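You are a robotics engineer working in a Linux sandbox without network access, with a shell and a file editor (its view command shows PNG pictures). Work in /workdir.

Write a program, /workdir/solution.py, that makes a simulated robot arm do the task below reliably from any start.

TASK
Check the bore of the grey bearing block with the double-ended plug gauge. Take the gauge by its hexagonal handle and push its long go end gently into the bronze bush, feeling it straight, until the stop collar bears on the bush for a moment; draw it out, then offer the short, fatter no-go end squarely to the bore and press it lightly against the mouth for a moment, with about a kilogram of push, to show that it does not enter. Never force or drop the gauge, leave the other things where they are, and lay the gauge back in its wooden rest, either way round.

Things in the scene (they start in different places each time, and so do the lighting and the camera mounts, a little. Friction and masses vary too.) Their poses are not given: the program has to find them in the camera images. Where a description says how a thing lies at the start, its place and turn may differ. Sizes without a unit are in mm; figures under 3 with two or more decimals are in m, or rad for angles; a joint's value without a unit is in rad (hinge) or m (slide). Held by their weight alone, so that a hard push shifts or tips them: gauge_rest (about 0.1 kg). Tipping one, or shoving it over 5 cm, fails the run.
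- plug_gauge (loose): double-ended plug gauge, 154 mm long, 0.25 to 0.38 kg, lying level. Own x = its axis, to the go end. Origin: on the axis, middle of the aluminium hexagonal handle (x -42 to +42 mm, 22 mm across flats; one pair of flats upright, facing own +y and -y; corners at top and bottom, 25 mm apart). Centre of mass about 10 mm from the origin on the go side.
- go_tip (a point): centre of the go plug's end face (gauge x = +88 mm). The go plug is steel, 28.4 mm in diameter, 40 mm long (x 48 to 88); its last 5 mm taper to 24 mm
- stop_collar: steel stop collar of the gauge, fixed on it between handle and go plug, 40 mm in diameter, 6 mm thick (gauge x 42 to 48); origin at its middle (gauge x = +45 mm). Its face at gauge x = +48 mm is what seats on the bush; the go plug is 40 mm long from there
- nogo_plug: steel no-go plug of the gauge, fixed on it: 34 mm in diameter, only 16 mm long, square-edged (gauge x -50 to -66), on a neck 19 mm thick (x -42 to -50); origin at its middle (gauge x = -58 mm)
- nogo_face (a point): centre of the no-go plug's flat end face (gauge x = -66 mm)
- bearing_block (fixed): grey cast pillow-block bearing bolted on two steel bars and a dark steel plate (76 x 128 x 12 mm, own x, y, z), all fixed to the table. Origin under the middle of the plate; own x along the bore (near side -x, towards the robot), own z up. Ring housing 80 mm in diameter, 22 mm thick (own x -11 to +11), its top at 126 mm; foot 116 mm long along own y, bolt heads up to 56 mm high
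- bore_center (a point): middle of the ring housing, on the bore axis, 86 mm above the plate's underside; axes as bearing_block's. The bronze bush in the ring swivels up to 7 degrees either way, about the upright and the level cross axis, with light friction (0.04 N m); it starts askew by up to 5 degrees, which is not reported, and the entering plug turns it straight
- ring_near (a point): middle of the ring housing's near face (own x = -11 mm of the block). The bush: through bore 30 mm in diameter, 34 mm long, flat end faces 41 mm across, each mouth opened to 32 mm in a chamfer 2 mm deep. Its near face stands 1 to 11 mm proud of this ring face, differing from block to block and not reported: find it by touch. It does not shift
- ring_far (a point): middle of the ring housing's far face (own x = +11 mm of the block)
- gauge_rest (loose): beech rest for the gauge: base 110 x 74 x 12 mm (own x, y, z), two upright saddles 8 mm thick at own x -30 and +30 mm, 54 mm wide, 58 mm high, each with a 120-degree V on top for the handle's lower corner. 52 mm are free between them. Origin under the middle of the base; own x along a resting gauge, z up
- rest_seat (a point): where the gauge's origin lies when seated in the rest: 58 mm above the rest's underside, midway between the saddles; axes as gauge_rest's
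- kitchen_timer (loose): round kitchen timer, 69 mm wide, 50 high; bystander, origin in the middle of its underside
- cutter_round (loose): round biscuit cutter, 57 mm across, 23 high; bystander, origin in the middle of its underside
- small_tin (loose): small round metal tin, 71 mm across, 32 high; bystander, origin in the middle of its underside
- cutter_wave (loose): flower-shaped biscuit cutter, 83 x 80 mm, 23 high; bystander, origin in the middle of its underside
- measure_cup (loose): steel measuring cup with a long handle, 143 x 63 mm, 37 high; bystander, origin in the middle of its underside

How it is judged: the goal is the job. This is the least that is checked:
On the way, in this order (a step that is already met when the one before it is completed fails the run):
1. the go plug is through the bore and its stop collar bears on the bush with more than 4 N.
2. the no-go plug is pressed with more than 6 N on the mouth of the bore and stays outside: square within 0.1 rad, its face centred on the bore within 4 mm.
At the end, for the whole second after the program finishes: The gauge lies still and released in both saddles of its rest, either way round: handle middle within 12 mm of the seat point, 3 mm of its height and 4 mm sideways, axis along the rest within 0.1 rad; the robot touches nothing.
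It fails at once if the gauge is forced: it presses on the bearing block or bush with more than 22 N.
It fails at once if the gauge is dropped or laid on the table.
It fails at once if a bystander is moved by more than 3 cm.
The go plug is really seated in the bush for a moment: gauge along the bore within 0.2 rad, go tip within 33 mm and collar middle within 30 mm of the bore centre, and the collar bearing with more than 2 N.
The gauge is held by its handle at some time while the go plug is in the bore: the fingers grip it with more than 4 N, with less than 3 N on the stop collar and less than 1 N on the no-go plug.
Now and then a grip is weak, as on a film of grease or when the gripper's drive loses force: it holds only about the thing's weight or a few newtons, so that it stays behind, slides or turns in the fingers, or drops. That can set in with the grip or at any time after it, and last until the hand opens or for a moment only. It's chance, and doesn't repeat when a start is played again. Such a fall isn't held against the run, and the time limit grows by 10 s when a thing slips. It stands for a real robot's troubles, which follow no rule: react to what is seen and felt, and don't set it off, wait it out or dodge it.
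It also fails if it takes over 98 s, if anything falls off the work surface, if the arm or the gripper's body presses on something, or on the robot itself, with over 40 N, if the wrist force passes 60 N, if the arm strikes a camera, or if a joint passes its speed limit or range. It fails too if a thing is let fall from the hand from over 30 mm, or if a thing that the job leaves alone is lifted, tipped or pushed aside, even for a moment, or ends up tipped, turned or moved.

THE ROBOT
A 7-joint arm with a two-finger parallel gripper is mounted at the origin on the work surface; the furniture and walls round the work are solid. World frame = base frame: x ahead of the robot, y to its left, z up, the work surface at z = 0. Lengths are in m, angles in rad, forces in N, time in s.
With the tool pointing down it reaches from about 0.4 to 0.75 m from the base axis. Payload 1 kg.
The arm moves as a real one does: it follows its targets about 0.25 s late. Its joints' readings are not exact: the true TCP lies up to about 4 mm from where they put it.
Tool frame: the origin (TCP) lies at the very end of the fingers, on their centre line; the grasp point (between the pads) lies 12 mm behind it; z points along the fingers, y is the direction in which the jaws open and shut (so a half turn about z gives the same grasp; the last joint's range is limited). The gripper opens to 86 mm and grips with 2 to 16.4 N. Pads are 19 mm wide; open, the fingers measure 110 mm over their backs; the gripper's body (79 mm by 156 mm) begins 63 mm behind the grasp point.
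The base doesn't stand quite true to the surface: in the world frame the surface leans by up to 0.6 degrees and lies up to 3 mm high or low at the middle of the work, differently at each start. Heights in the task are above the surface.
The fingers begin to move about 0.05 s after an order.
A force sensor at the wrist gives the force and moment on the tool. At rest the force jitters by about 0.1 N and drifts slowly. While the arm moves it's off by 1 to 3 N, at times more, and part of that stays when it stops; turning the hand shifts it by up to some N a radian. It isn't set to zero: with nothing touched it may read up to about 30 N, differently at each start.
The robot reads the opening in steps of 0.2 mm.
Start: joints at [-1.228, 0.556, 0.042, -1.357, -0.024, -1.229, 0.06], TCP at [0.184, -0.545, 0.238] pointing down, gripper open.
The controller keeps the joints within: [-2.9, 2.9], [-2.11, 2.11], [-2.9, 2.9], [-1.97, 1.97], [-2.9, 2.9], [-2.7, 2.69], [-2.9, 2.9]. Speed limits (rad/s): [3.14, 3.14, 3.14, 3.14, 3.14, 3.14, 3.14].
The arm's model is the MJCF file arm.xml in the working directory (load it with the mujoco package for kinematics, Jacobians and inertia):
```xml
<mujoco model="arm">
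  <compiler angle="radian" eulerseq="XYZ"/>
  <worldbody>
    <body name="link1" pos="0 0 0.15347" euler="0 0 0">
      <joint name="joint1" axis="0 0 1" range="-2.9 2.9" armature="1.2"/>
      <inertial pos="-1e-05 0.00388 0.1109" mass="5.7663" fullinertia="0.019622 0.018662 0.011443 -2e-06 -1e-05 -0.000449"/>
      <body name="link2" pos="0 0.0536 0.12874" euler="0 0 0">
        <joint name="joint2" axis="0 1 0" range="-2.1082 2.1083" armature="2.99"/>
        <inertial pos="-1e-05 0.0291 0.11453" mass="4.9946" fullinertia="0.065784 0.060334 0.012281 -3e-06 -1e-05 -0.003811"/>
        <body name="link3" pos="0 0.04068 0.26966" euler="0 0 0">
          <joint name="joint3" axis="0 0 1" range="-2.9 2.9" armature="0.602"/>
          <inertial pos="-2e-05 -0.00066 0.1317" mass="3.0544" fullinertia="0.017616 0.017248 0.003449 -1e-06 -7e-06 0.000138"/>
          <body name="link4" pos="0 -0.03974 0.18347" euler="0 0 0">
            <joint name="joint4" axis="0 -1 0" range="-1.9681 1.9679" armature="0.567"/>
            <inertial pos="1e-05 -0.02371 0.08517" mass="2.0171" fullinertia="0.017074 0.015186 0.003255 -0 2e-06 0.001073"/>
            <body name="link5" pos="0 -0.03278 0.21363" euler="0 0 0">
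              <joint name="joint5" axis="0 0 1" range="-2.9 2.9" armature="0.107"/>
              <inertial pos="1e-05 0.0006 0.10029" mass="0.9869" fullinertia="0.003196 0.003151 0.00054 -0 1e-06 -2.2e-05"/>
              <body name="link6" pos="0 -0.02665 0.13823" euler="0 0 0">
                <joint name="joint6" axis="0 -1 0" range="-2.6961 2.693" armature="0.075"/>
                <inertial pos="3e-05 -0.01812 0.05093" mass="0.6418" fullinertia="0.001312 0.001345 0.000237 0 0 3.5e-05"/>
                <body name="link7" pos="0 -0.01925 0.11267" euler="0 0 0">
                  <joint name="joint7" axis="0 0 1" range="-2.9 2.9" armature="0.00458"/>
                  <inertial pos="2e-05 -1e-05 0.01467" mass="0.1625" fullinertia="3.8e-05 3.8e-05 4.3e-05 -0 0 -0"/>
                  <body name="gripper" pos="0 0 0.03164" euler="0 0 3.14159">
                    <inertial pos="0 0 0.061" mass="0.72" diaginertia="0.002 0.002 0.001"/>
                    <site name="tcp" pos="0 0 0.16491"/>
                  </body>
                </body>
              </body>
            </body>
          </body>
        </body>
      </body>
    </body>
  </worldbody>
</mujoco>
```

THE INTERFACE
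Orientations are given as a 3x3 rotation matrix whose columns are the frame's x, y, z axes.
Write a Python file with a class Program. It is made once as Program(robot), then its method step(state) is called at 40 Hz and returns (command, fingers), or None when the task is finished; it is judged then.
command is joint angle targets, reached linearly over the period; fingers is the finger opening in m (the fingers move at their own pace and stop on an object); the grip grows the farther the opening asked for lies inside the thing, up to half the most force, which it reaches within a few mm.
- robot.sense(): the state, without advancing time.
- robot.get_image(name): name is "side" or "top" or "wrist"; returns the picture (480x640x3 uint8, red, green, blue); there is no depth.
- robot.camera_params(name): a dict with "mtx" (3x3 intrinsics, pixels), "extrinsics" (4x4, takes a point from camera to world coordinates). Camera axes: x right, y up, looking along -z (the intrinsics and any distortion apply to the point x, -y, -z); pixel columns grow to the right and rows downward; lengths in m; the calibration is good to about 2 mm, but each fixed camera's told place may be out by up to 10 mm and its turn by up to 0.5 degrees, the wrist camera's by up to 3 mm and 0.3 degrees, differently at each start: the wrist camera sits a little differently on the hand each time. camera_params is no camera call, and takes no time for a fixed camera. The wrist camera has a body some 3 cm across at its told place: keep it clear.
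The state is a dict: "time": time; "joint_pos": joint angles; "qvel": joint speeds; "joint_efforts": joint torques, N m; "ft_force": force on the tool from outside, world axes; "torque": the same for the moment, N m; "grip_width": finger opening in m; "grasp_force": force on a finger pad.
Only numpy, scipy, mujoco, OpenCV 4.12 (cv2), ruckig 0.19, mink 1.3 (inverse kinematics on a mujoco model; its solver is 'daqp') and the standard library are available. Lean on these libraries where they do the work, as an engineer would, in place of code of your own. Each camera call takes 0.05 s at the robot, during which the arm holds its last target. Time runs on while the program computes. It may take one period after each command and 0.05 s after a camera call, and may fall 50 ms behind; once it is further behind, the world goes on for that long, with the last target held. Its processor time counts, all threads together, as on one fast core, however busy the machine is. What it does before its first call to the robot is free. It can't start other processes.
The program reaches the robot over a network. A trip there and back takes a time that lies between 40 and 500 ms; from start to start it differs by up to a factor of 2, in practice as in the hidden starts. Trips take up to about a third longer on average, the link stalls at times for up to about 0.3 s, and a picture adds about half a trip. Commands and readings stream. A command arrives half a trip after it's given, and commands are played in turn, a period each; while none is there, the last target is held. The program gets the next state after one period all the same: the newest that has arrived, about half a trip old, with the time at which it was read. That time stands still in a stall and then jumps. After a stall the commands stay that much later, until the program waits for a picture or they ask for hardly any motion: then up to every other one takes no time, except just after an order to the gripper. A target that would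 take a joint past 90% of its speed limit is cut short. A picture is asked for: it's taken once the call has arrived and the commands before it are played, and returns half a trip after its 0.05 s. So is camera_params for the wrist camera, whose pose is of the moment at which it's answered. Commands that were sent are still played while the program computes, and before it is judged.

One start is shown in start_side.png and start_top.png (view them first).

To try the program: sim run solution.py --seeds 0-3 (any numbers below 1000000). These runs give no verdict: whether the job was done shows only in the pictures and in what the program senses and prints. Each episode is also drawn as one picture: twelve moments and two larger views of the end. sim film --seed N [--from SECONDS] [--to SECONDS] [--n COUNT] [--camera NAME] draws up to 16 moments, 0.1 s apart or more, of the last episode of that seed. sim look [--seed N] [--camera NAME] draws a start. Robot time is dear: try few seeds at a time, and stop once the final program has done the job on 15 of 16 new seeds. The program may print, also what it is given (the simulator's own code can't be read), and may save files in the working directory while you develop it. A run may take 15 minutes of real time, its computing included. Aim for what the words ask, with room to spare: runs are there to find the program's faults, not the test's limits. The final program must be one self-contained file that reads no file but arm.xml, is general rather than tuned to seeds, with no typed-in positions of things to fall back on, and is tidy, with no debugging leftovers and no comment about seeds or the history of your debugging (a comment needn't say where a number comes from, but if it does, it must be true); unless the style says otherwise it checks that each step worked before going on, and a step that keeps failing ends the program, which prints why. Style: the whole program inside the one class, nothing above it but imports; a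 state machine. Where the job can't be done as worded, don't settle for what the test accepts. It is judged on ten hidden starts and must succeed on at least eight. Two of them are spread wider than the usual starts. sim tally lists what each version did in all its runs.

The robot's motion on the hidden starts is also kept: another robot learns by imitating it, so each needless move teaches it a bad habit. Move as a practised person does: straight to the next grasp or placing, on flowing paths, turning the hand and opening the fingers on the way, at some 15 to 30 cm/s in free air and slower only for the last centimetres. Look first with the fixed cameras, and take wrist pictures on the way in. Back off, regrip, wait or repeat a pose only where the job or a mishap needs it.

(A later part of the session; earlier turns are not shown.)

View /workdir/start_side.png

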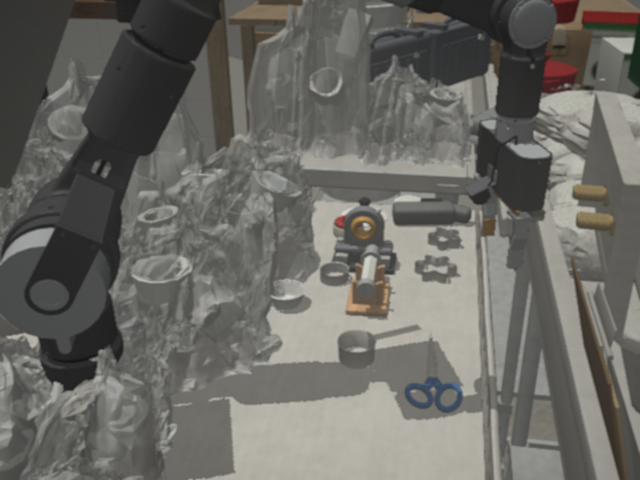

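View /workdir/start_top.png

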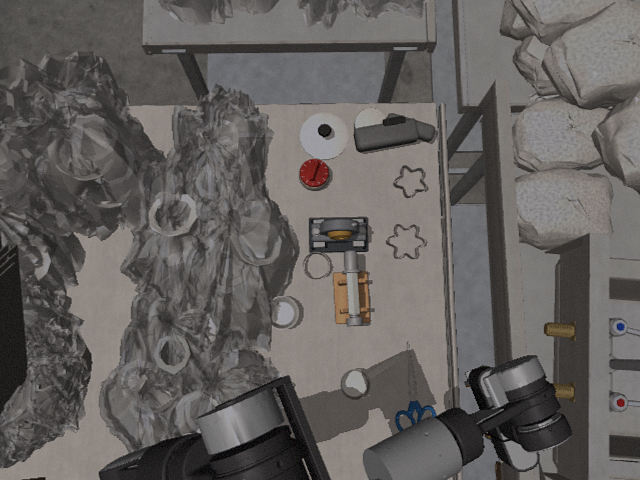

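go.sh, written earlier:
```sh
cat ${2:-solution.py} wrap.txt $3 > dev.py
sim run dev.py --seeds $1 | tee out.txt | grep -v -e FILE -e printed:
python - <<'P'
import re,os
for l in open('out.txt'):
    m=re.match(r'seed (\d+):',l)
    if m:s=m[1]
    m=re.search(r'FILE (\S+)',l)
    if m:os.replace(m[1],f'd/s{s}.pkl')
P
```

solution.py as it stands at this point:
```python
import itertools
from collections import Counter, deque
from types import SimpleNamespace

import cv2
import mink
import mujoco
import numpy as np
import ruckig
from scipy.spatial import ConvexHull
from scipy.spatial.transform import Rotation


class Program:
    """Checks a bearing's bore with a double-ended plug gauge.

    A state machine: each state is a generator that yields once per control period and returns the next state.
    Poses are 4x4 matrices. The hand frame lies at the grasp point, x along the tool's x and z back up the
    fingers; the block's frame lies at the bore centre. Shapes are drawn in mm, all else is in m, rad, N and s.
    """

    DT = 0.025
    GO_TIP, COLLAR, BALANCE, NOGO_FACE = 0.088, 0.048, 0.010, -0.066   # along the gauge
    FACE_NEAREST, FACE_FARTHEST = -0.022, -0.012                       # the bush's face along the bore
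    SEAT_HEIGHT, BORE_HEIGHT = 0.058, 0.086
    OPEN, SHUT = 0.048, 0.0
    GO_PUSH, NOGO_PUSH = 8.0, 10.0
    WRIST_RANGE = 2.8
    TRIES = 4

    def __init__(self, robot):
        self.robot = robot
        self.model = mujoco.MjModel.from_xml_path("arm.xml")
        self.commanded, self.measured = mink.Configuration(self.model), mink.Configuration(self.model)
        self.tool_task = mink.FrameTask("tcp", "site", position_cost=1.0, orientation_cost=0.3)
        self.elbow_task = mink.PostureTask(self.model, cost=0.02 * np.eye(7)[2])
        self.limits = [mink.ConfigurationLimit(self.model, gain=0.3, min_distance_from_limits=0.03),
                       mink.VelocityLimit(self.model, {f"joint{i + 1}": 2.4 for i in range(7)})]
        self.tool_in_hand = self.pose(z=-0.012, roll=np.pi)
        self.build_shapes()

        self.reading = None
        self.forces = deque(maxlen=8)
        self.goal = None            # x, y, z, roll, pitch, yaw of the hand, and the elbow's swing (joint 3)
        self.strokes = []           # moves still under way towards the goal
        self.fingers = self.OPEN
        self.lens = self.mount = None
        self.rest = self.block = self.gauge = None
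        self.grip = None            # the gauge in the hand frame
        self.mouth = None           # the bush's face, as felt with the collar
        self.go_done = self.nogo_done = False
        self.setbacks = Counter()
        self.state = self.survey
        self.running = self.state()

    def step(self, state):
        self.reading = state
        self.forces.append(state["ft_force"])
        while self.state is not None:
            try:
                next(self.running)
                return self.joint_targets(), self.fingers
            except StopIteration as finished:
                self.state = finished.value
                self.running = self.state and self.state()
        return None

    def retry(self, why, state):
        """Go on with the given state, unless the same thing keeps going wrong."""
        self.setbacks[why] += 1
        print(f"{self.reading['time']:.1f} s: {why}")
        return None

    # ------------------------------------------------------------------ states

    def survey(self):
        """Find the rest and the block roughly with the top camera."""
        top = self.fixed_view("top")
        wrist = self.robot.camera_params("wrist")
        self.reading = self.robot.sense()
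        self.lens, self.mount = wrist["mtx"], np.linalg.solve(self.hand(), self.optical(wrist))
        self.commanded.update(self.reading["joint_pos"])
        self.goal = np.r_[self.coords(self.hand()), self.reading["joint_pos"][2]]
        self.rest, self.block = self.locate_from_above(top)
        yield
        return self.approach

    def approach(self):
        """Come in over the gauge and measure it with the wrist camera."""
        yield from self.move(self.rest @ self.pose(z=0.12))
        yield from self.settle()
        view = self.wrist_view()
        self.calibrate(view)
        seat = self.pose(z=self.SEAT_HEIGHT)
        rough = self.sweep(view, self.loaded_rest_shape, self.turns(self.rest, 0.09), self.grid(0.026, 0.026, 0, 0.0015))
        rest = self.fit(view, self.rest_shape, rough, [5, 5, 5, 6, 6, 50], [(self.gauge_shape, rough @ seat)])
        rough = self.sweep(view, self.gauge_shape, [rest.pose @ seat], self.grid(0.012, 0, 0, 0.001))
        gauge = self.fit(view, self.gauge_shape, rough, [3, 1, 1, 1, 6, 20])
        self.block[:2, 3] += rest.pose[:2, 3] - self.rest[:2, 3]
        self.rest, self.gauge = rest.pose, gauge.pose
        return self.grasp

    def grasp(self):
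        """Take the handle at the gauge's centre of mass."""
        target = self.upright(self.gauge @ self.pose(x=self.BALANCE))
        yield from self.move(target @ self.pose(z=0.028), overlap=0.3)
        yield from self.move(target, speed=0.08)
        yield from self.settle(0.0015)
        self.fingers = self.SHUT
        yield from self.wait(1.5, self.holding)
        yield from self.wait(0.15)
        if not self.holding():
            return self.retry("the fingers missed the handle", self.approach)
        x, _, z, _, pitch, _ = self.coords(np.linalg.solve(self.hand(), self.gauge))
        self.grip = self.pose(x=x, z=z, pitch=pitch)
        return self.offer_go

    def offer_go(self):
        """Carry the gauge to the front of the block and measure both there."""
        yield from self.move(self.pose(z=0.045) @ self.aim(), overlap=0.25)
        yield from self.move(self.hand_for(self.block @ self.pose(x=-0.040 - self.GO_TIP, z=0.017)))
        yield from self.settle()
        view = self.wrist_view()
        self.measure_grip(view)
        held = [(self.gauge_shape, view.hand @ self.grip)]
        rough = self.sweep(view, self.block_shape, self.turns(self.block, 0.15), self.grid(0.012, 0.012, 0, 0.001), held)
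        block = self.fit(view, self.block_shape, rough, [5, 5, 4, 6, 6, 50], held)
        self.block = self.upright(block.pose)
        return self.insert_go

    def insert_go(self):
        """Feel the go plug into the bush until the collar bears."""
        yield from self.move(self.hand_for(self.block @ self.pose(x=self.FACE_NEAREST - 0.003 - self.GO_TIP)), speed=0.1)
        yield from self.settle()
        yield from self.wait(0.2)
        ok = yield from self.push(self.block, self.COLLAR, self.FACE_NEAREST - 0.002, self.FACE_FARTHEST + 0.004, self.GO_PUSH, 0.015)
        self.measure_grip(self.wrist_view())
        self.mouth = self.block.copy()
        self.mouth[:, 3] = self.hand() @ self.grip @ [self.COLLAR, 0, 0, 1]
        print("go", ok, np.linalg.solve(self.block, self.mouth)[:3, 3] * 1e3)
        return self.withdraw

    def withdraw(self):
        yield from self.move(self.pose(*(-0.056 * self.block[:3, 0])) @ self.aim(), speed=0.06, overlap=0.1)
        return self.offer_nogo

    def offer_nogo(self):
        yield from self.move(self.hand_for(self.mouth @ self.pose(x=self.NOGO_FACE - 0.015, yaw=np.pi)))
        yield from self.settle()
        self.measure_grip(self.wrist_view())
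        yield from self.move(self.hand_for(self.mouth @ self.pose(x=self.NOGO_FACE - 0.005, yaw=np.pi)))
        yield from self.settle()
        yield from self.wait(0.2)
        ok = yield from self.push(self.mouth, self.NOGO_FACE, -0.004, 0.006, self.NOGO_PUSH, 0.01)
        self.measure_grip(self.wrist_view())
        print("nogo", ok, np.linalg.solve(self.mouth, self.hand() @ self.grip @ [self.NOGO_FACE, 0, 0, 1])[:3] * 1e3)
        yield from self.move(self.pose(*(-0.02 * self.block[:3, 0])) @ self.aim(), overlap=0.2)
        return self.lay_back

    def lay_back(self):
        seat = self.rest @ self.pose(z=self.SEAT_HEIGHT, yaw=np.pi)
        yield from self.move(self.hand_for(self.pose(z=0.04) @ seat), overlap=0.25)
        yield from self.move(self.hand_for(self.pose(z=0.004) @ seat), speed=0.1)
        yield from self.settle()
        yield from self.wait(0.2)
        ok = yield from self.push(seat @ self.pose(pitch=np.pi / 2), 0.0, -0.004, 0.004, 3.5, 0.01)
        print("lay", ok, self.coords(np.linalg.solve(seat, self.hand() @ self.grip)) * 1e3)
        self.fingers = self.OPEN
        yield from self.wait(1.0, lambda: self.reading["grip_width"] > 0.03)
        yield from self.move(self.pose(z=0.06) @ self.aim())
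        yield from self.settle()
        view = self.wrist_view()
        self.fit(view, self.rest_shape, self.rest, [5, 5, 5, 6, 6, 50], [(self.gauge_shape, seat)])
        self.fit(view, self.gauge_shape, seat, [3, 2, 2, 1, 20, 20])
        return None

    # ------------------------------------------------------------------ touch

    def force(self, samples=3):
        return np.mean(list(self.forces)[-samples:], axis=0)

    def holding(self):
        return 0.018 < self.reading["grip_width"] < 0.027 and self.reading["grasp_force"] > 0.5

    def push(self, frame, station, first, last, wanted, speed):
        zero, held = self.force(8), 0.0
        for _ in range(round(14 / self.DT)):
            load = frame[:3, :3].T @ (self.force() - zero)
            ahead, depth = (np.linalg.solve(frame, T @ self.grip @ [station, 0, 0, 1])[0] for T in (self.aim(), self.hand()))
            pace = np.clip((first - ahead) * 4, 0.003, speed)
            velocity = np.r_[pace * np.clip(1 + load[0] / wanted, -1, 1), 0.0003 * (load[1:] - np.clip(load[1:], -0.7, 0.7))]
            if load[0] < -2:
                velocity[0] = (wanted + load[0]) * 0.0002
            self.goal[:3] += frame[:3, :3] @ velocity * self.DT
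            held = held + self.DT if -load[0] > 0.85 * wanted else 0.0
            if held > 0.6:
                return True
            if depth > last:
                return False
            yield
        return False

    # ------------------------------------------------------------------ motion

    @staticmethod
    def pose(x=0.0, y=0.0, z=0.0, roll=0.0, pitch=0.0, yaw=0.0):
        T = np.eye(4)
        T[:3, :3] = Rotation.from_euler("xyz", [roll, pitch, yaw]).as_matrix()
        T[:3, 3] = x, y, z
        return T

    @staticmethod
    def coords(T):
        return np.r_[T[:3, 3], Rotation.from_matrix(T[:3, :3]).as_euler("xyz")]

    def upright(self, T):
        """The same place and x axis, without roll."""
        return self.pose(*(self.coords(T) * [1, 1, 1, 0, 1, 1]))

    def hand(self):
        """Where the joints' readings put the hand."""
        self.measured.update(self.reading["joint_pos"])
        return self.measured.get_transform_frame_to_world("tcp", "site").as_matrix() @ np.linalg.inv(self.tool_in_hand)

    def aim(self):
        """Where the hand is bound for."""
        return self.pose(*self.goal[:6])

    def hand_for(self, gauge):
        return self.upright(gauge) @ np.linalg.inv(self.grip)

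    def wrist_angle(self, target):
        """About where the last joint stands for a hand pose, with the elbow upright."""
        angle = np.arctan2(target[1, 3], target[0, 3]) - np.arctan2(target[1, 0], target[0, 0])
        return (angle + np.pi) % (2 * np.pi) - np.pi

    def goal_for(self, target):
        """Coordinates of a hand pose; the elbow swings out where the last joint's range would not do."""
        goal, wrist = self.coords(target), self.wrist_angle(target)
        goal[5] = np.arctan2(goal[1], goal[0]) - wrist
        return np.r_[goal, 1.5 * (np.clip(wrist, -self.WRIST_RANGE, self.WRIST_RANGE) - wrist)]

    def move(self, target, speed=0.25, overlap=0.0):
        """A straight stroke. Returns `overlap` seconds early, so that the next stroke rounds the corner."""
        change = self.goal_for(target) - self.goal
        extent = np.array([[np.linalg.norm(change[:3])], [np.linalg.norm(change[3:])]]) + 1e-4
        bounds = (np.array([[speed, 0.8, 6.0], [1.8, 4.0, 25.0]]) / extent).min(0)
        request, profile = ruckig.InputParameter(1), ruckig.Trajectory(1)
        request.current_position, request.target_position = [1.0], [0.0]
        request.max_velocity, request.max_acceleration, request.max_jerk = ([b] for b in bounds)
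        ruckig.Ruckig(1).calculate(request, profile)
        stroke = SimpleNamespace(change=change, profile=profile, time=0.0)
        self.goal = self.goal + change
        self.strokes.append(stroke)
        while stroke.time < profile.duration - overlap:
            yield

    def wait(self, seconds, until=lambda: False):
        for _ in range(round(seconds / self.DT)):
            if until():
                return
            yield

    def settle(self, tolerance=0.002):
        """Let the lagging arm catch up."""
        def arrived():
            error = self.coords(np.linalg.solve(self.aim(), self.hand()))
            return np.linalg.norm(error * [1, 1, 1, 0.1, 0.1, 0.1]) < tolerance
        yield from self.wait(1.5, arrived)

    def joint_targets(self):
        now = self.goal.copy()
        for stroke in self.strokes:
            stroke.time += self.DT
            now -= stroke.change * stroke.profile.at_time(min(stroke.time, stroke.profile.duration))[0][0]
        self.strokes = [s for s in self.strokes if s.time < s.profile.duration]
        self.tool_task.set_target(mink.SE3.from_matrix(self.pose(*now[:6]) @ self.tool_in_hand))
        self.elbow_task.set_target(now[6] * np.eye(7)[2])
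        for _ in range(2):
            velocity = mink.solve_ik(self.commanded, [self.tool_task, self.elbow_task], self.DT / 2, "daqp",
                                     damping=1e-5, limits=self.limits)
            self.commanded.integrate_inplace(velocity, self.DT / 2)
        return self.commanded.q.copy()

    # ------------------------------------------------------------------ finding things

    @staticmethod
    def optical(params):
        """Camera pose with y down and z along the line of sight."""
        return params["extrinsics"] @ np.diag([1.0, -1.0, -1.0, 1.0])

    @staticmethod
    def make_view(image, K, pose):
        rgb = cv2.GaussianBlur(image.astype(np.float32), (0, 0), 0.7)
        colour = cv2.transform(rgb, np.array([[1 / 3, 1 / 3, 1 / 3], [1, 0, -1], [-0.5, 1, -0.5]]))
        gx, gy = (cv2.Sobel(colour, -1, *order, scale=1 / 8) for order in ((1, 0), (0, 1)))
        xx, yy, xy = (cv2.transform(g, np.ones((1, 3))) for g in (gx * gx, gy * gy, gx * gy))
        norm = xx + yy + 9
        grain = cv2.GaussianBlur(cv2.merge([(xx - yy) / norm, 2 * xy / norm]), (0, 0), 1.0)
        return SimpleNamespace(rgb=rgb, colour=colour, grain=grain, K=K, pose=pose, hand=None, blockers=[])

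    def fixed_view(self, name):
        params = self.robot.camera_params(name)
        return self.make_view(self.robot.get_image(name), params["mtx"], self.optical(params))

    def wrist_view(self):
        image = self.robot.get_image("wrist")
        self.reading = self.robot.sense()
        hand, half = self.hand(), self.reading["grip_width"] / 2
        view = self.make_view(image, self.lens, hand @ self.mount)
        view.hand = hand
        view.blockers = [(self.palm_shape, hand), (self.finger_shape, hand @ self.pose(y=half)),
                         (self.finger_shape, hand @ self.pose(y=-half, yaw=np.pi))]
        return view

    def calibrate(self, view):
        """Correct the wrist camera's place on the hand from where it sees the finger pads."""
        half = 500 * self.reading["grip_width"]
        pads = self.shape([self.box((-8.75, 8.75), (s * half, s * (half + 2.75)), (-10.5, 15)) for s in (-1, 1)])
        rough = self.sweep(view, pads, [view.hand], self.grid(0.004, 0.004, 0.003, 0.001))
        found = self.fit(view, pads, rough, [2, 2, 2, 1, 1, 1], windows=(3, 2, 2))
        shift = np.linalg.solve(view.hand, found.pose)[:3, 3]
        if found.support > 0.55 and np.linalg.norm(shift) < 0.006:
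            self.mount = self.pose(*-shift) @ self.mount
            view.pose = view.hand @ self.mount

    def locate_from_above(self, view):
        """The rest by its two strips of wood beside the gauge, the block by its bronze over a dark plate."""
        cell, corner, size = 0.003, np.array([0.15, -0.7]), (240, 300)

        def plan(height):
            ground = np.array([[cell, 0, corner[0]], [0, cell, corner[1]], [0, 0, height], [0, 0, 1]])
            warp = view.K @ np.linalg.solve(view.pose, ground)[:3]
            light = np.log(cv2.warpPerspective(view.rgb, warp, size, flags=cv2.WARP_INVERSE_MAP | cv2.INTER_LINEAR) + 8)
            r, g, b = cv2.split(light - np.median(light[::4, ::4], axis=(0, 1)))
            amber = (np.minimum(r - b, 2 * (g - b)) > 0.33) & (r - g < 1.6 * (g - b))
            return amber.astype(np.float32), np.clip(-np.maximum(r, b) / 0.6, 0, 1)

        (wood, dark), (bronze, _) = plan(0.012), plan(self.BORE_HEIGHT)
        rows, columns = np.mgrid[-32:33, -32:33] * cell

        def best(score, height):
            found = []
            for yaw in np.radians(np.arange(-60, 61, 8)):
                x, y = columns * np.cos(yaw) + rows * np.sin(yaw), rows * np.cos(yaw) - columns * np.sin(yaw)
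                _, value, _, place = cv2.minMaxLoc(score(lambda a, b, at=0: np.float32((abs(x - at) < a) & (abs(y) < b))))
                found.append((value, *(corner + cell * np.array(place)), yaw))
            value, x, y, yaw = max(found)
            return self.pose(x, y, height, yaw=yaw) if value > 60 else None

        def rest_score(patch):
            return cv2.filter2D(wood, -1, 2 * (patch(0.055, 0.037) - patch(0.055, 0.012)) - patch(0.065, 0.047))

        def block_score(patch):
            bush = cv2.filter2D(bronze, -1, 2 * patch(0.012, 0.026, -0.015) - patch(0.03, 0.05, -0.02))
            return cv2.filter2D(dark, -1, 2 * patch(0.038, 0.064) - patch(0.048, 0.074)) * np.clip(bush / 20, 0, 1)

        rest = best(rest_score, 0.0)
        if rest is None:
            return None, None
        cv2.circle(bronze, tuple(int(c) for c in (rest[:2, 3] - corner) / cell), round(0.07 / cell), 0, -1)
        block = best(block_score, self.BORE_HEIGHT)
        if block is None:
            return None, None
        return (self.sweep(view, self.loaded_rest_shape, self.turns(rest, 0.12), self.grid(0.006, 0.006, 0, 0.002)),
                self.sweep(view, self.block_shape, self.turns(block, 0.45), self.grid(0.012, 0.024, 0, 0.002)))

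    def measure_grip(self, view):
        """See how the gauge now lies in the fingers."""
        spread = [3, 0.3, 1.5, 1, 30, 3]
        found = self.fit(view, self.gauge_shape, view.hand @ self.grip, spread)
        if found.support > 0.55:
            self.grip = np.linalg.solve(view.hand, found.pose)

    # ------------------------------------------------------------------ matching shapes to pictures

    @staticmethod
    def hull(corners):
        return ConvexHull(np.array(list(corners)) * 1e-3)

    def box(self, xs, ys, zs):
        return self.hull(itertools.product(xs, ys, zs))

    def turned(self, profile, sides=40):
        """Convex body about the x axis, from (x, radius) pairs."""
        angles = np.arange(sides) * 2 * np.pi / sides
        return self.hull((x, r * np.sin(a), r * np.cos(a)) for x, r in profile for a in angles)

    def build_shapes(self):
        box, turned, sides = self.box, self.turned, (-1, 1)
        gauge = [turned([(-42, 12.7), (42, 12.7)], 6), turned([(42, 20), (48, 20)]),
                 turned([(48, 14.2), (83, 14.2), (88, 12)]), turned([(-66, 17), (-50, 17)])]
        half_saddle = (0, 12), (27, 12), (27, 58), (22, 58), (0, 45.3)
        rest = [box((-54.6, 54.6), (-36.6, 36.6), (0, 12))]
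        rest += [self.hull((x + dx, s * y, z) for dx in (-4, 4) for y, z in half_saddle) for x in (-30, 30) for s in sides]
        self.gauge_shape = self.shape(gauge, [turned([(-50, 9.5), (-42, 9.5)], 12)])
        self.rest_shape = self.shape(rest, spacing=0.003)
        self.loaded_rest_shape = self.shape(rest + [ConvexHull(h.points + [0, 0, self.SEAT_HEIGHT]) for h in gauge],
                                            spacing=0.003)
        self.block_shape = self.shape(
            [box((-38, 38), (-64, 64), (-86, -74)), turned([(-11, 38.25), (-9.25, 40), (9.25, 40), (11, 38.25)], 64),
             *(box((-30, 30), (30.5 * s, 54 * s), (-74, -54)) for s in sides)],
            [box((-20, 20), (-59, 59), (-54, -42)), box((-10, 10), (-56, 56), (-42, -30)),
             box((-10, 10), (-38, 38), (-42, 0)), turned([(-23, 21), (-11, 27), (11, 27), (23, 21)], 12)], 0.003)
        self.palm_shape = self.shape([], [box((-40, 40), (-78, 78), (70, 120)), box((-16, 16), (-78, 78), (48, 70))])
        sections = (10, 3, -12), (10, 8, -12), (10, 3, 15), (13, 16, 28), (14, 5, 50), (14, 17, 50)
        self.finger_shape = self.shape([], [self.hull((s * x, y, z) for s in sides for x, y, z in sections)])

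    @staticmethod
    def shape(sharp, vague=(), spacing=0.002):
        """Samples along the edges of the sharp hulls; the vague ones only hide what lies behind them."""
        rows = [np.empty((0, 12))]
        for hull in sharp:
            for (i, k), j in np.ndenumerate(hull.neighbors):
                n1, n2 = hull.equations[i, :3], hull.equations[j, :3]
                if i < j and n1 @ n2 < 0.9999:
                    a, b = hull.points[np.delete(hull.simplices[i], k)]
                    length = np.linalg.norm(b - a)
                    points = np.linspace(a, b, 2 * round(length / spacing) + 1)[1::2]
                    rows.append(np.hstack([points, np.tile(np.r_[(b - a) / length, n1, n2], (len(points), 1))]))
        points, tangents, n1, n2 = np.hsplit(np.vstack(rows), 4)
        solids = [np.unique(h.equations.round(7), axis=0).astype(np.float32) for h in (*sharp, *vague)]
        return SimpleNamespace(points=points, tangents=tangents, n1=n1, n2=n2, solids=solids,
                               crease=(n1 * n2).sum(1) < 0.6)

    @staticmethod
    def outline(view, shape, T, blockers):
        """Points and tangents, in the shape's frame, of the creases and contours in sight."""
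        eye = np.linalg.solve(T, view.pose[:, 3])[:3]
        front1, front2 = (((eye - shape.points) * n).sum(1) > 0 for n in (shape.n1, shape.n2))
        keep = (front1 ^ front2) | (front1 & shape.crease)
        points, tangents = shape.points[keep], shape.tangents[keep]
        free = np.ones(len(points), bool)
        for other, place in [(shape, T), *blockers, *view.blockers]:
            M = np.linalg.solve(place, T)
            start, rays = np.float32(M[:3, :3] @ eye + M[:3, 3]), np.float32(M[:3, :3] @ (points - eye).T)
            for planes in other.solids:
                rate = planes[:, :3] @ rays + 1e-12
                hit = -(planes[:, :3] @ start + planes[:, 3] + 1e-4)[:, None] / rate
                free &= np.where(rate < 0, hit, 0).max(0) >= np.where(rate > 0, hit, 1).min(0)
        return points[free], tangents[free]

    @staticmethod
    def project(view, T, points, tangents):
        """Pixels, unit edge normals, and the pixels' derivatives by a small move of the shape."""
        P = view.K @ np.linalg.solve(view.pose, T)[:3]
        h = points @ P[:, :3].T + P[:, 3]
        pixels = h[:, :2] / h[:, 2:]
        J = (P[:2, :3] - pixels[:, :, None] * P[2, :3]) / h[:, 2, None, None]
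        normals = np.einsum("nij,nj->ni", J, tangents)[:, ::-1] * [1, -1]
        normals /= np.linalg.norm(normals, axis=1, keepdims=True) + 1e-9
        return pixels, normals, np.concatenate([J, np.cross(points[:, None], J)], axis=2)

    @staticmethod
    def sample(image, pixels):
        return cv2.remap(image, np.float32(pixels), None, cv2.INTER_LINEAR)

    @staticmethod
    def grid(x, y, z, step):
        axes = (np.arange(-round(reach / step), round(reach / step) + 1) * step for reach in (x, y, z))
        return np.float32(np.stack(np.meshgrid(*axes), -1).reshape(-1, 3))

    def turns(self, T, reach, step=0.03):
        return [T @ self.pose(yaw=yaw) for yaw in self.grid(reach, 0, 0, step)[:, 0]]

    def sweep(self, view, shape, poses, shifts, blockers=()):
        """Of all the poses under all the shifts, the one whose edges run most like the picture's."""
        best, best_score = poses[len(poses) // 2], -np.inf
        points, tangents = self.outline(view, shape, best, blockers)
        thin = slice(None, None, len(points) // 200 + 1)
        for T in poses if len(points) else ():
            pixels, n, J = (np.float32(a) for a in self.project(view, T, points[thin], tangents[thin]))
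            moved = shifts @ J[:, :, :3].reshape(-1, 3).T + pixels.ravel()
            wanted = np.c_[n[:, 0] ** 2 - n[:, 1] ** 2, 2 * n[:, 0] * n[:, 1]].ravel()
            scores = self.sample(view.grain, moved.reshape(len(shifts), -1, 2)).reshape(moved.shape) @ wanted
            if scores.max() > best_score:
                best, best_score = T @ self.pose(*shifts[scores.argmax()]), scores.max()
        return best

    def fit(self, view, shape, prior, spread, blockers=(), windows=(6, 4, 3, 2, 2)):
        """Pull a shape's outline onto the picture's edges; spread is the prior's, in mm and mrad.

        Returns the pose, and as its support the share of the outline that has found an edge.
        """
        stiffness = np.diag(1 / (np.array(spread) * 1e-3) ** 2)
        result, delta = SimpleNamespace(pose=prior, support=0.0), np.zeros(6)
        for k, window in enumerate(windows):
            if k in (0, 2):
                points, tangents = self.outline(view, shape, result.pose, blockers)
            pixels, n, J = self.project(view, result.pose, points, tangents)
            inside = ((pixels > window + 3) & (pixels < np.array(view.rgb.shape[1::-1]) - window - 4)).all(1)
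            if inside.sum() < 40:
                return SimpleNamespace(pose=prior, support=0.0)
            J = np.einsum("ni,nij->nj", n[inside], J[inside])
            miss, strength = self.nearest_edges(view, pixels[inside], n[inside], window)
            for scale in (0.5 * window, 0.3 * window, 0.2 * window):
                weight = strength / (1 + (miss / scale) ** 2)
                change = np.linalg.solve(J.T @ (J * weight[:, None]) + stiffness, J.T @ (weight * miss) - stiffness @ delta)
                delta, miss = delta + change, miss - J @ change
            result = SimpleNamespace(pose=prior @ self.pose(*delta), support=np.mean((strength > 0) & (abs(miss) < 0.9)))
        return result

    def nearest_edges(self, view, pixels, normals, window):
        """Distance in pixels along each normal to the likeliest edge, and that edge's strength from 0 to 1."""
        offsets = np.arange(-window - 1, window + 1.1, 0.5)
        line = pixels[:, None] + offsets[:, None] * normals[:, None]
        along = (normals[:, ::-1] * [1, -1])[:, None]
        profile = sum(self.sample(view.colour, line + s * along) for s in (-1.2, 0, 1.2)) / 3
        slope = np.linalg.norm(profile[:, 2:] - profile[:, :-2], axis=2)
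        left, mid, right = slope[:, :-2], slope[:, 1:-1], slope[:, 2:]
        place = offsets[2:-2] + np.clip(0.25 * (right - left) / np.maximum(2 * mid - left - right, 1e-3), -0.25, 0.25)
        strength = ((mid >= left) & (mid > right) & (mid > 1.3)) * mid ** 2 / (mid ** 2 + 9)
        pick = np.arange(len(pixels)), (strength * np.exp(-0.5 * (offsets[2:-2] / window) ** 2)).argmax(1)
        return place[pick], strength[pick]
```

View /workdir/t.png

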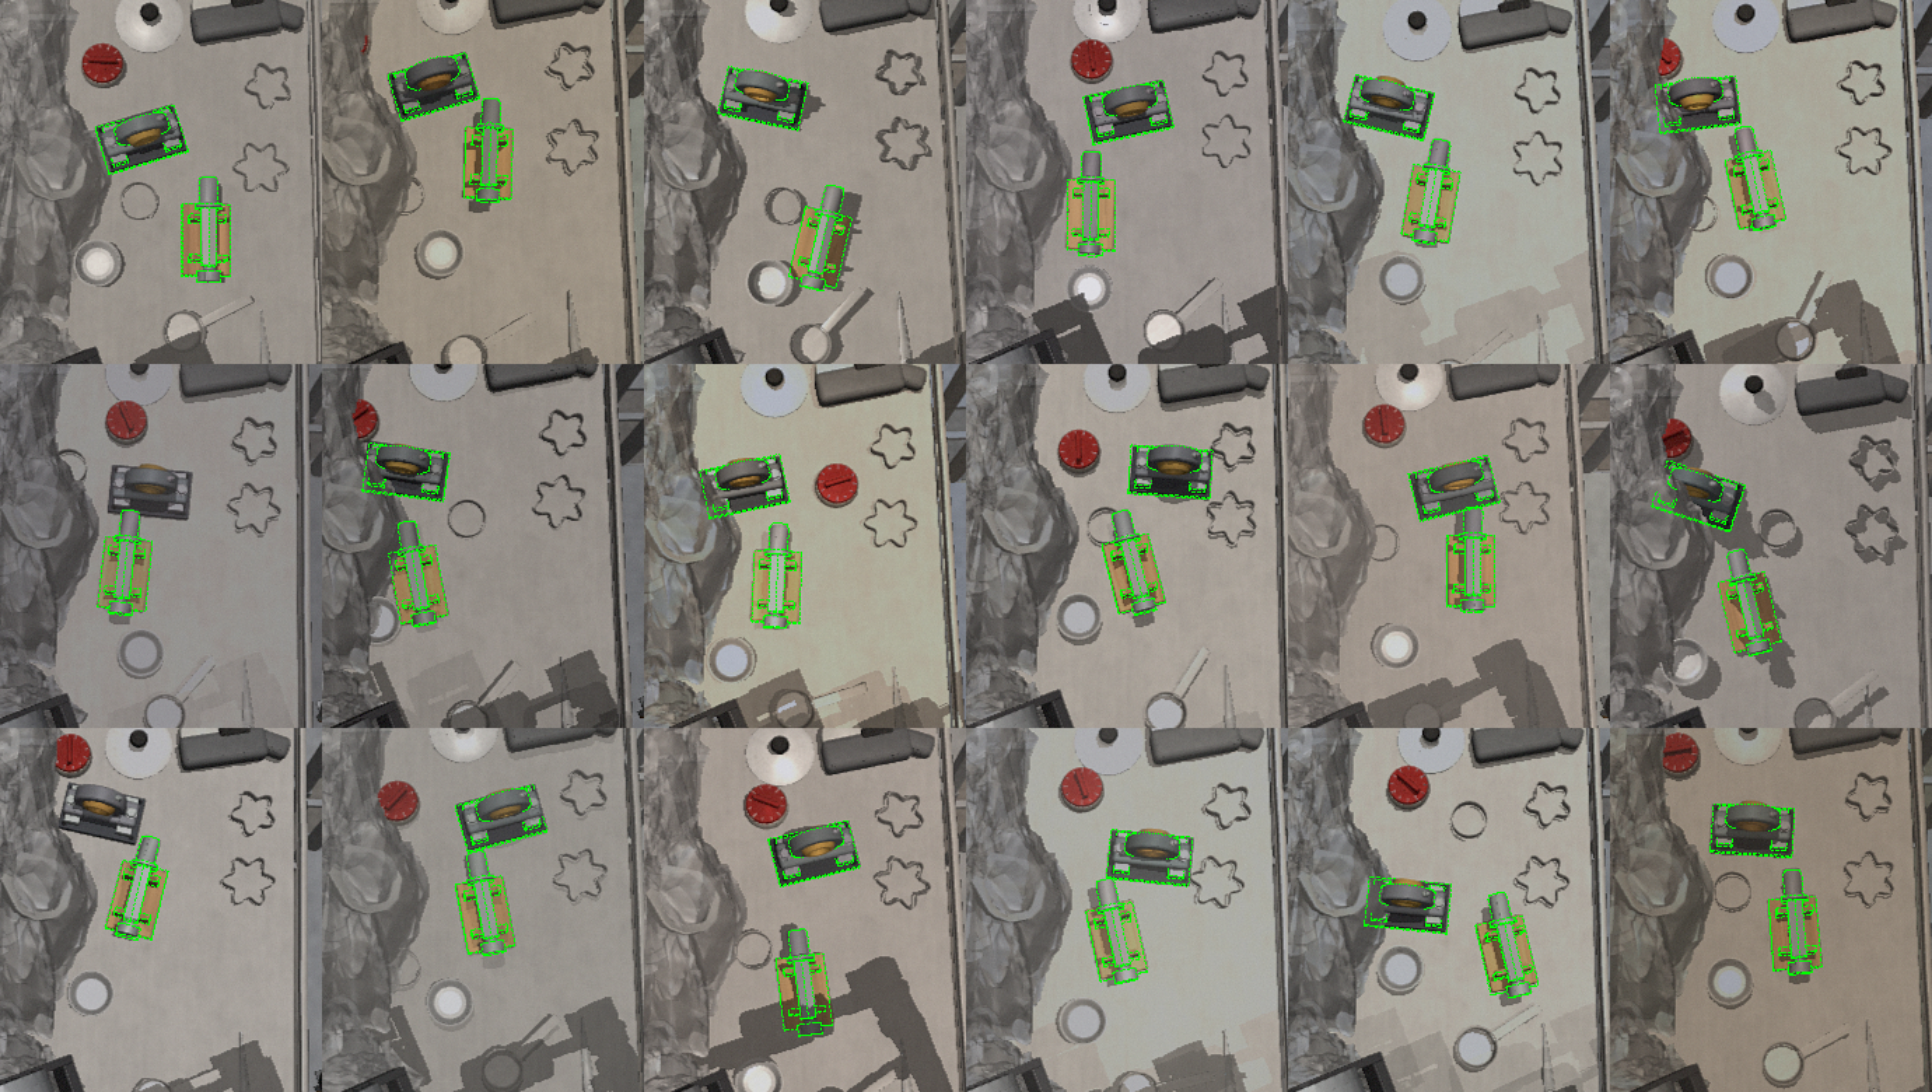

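```bash
cd /workdir; sed -i 's/np.array(\[0.15, -0.7\]), (240, 300)/np.array([0.24, -0.58]), (200, 240)/' solution.py; bash go.sh 0; python an.py 0
```

View /workdir/t.png

View /workdir/s.png

```text
seed 0: ran (39.43 s, 0.21 s of it while the program computed)
  peaks (forces smoothed over 0.04 s; joint_speed as a share of its limit): {'wrist_N': 8.96, 'joint_speed': 0.58}
    go True [-21.2  -0.7   0.5]
    nogo True [ 5.8 -0.4 -0.8]
    lay True [-0.4 -0.1  1.8  1.4  0.6 -0.2]
seed 0 drawn, picture: /workdir/pics/film_5_0.png
1 run
1 approach pads 0.00 [ 410.2 -370.   122.9    0.5    0.8  -10.9] [-3. -0.  3. -0.  0.  0.]
1 approach rest_shape 0.81 [ 404.7 -370.5    3.4    1.5   -0.1  -14. ] [  -8.3   -0.7 -116.5    1.    -0.9   -3.1]
1 approach gauge_shape 0.76 [ 405.2 -370.8   61.6    1.5    3.2  -15.5] [ -8.   -0.9 -58.3   1.    2.4  -4.6]
2 offer_go gauge_shape 0.70 [ 438.9 -309.4  104.5   -0.7   13.4  289. ] [-10.1   0.2   1.   -0.   13.3   2.3]
2 offer_go block_shape 0.57 [ 562.4 -272.7   88.8    6.1    5.1  281.1] [118.8   0.5 -14.7   6.8   5.   -5.7]
3 insert_go gauge_shape 0.38 [ 496.2 -292.5   89.     2.3  -13.3  279.9] [-10.    0.3   0.2  -0.   -9.6   1.7]
4 offer_nogo gauge_shape 0.77 [  464.2  -302.     90.4     0.7    -7.5 -2859.8] [-10.2   0.2   1.4  -0.   10.7   2. ]
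5 offer_nogo gauge_shape 0.78 [  484.4  -296.2    89.4    -3.7   -13.2 -2863.1] [-10.1   0.2   1.3   0.   12.9   2.2]
6 lay_back rest_shape 0.68 [ 409.2 -370.     4.4    2.2    0.8   -7.7] [  -16.9    -0.7  -116.4     2.1   -13.2 -3132.4]
6 lay_back gauge_shape 0.69 [ 404.9 -370.1   62.9   -1.5   11.2 3132.1] [-11.8  -0.5 -57.9  -1.4  25.3   7.4]
```

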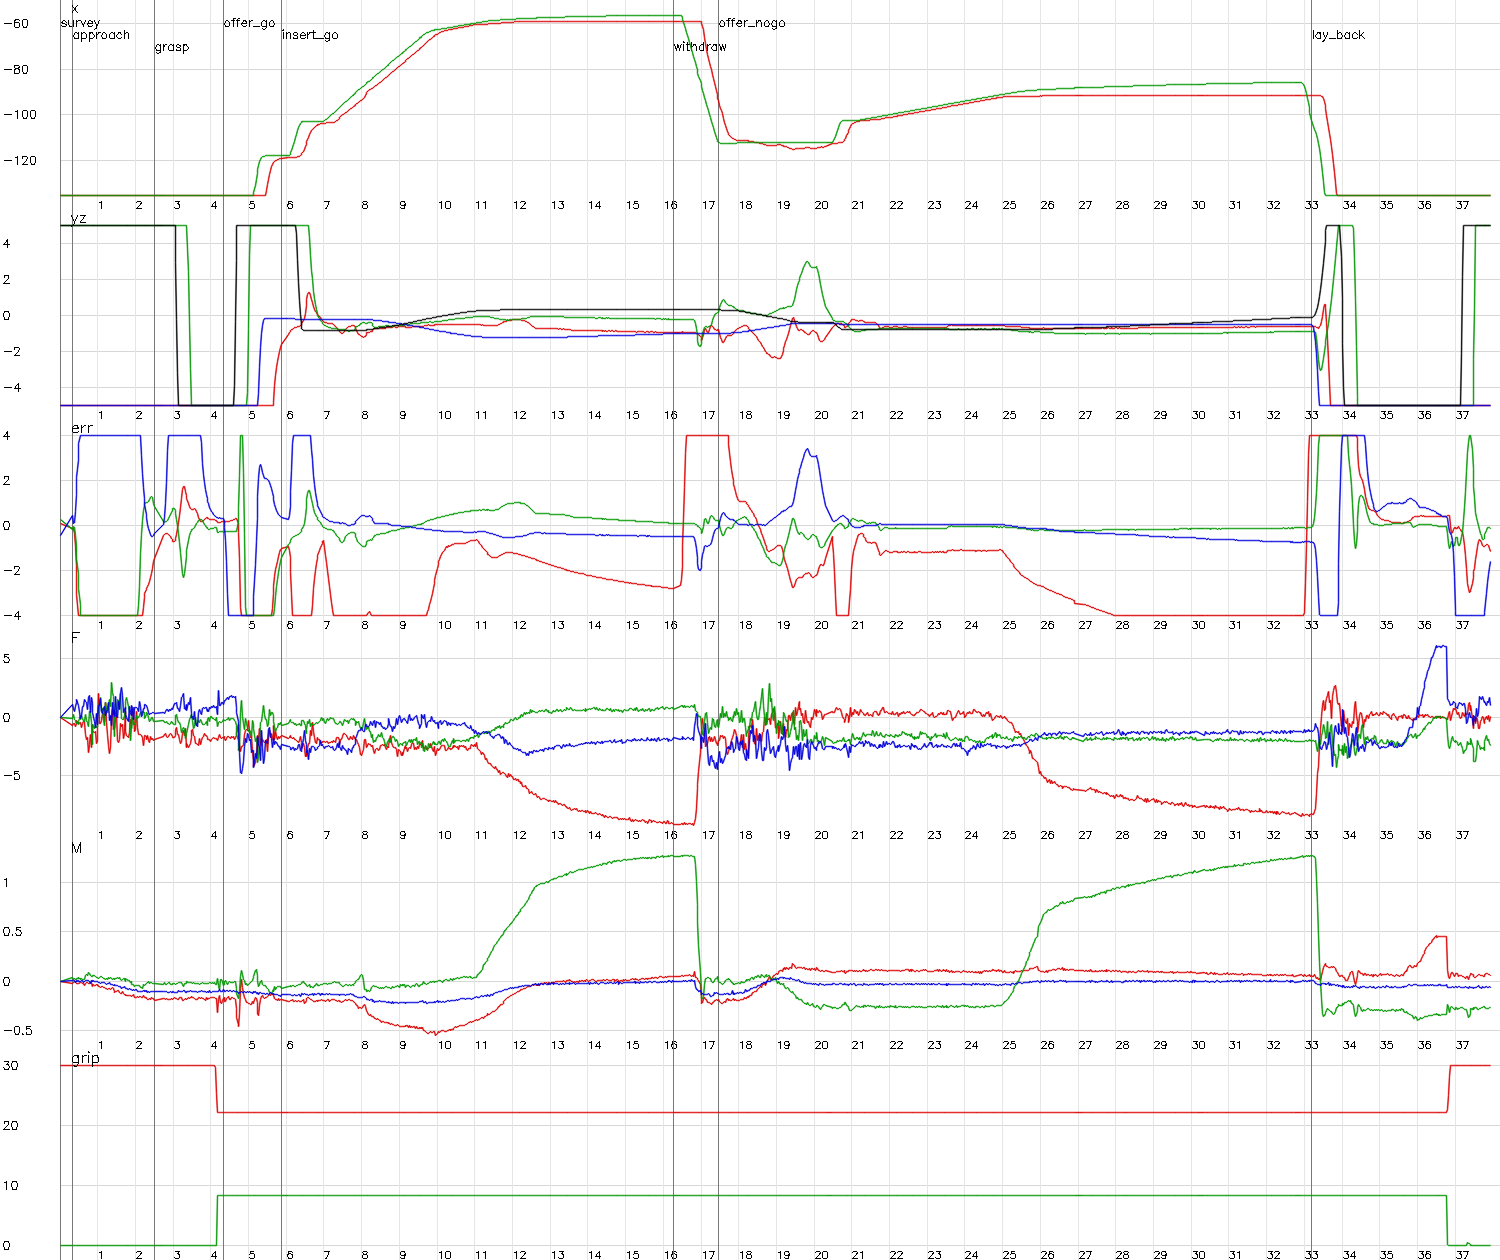

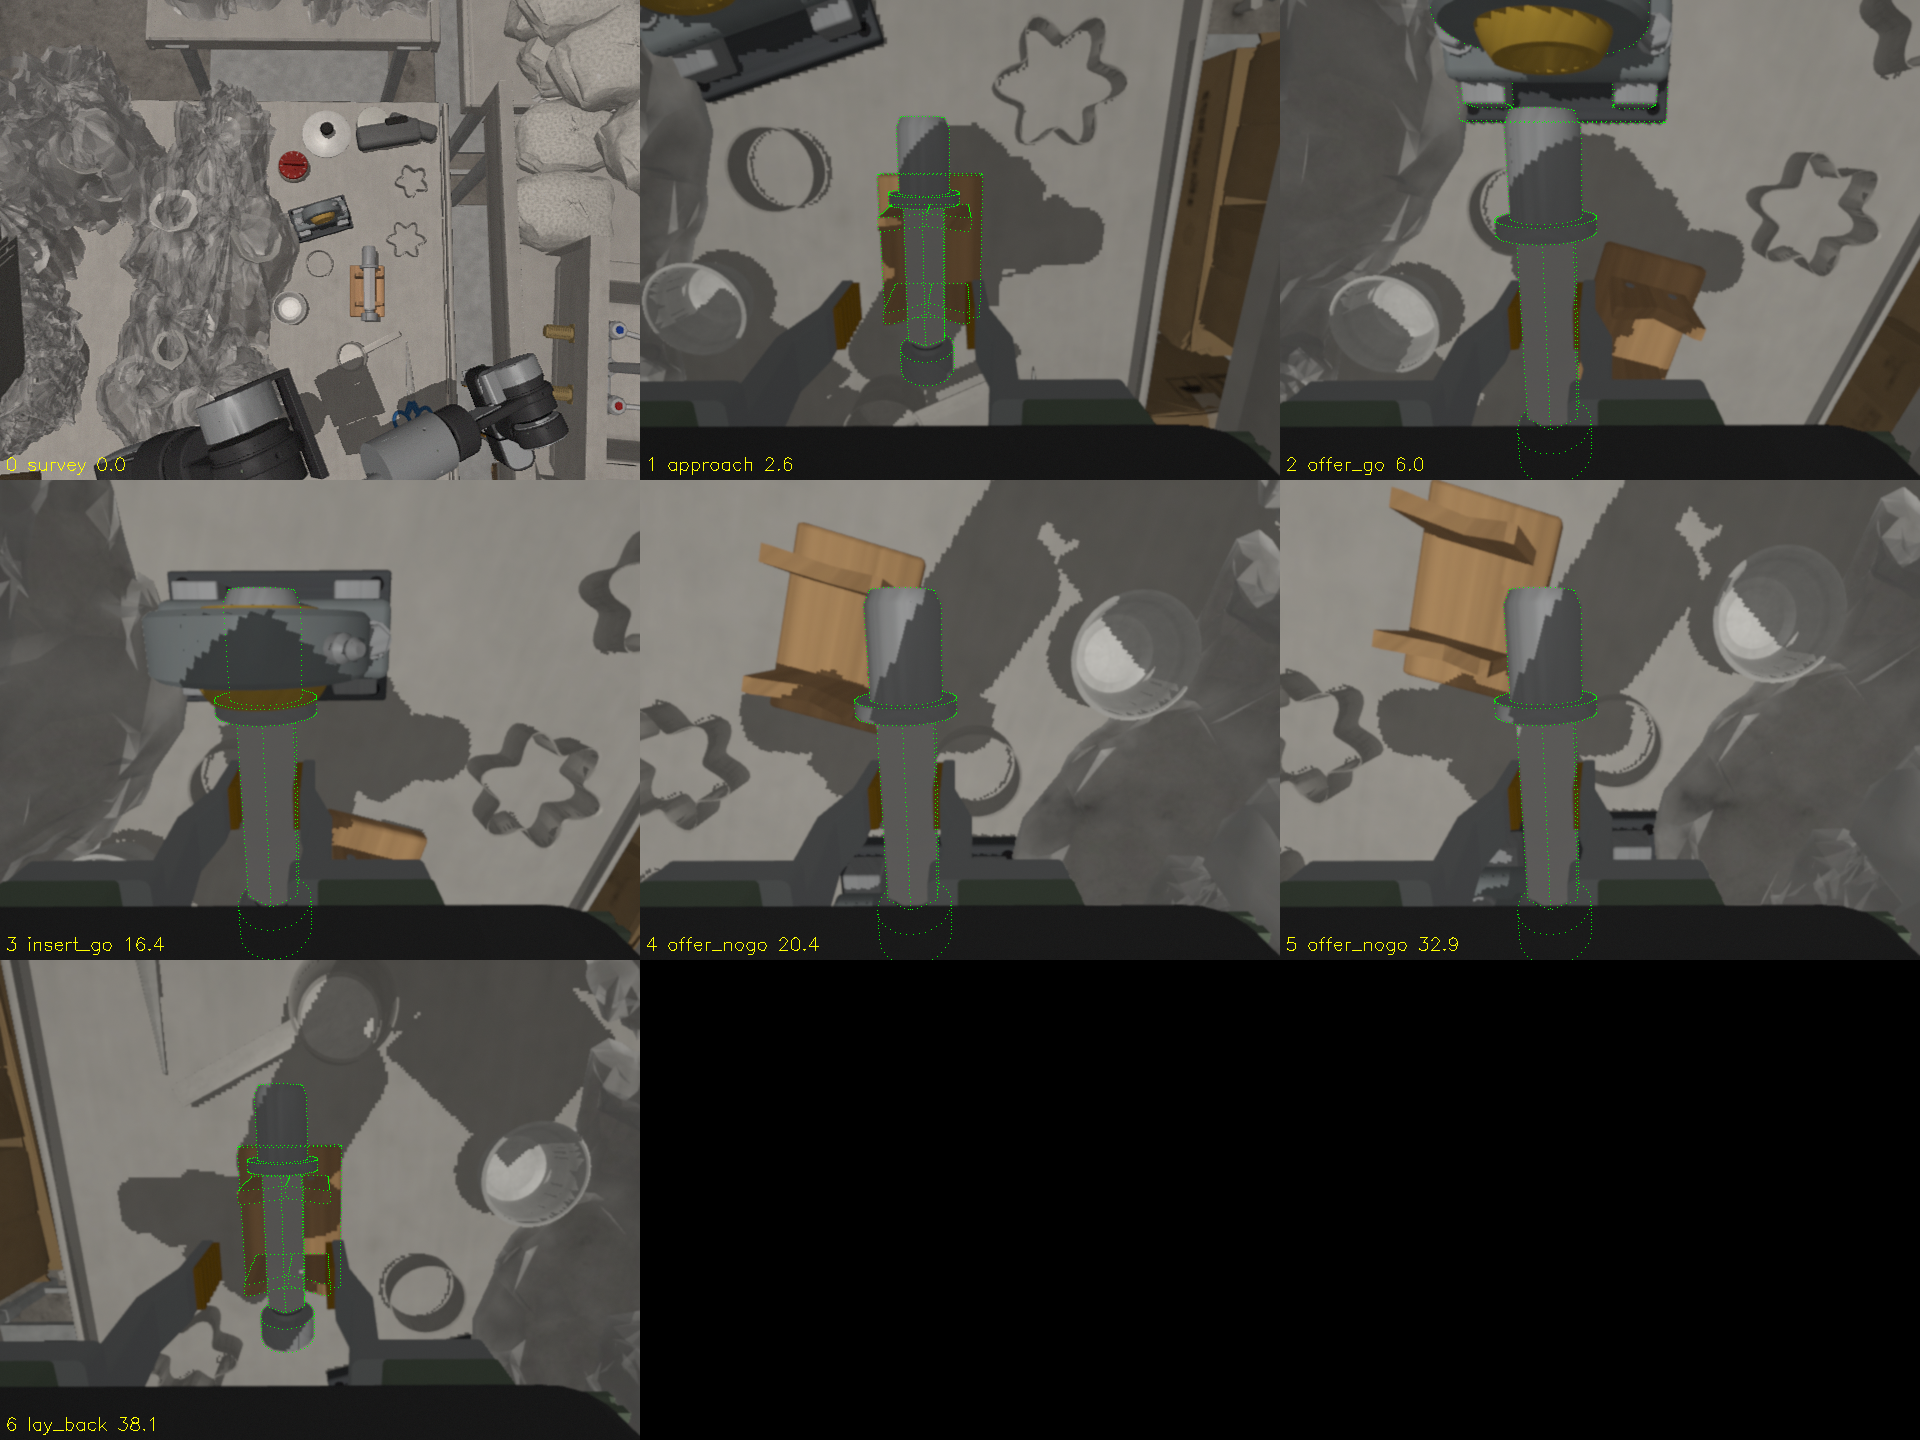

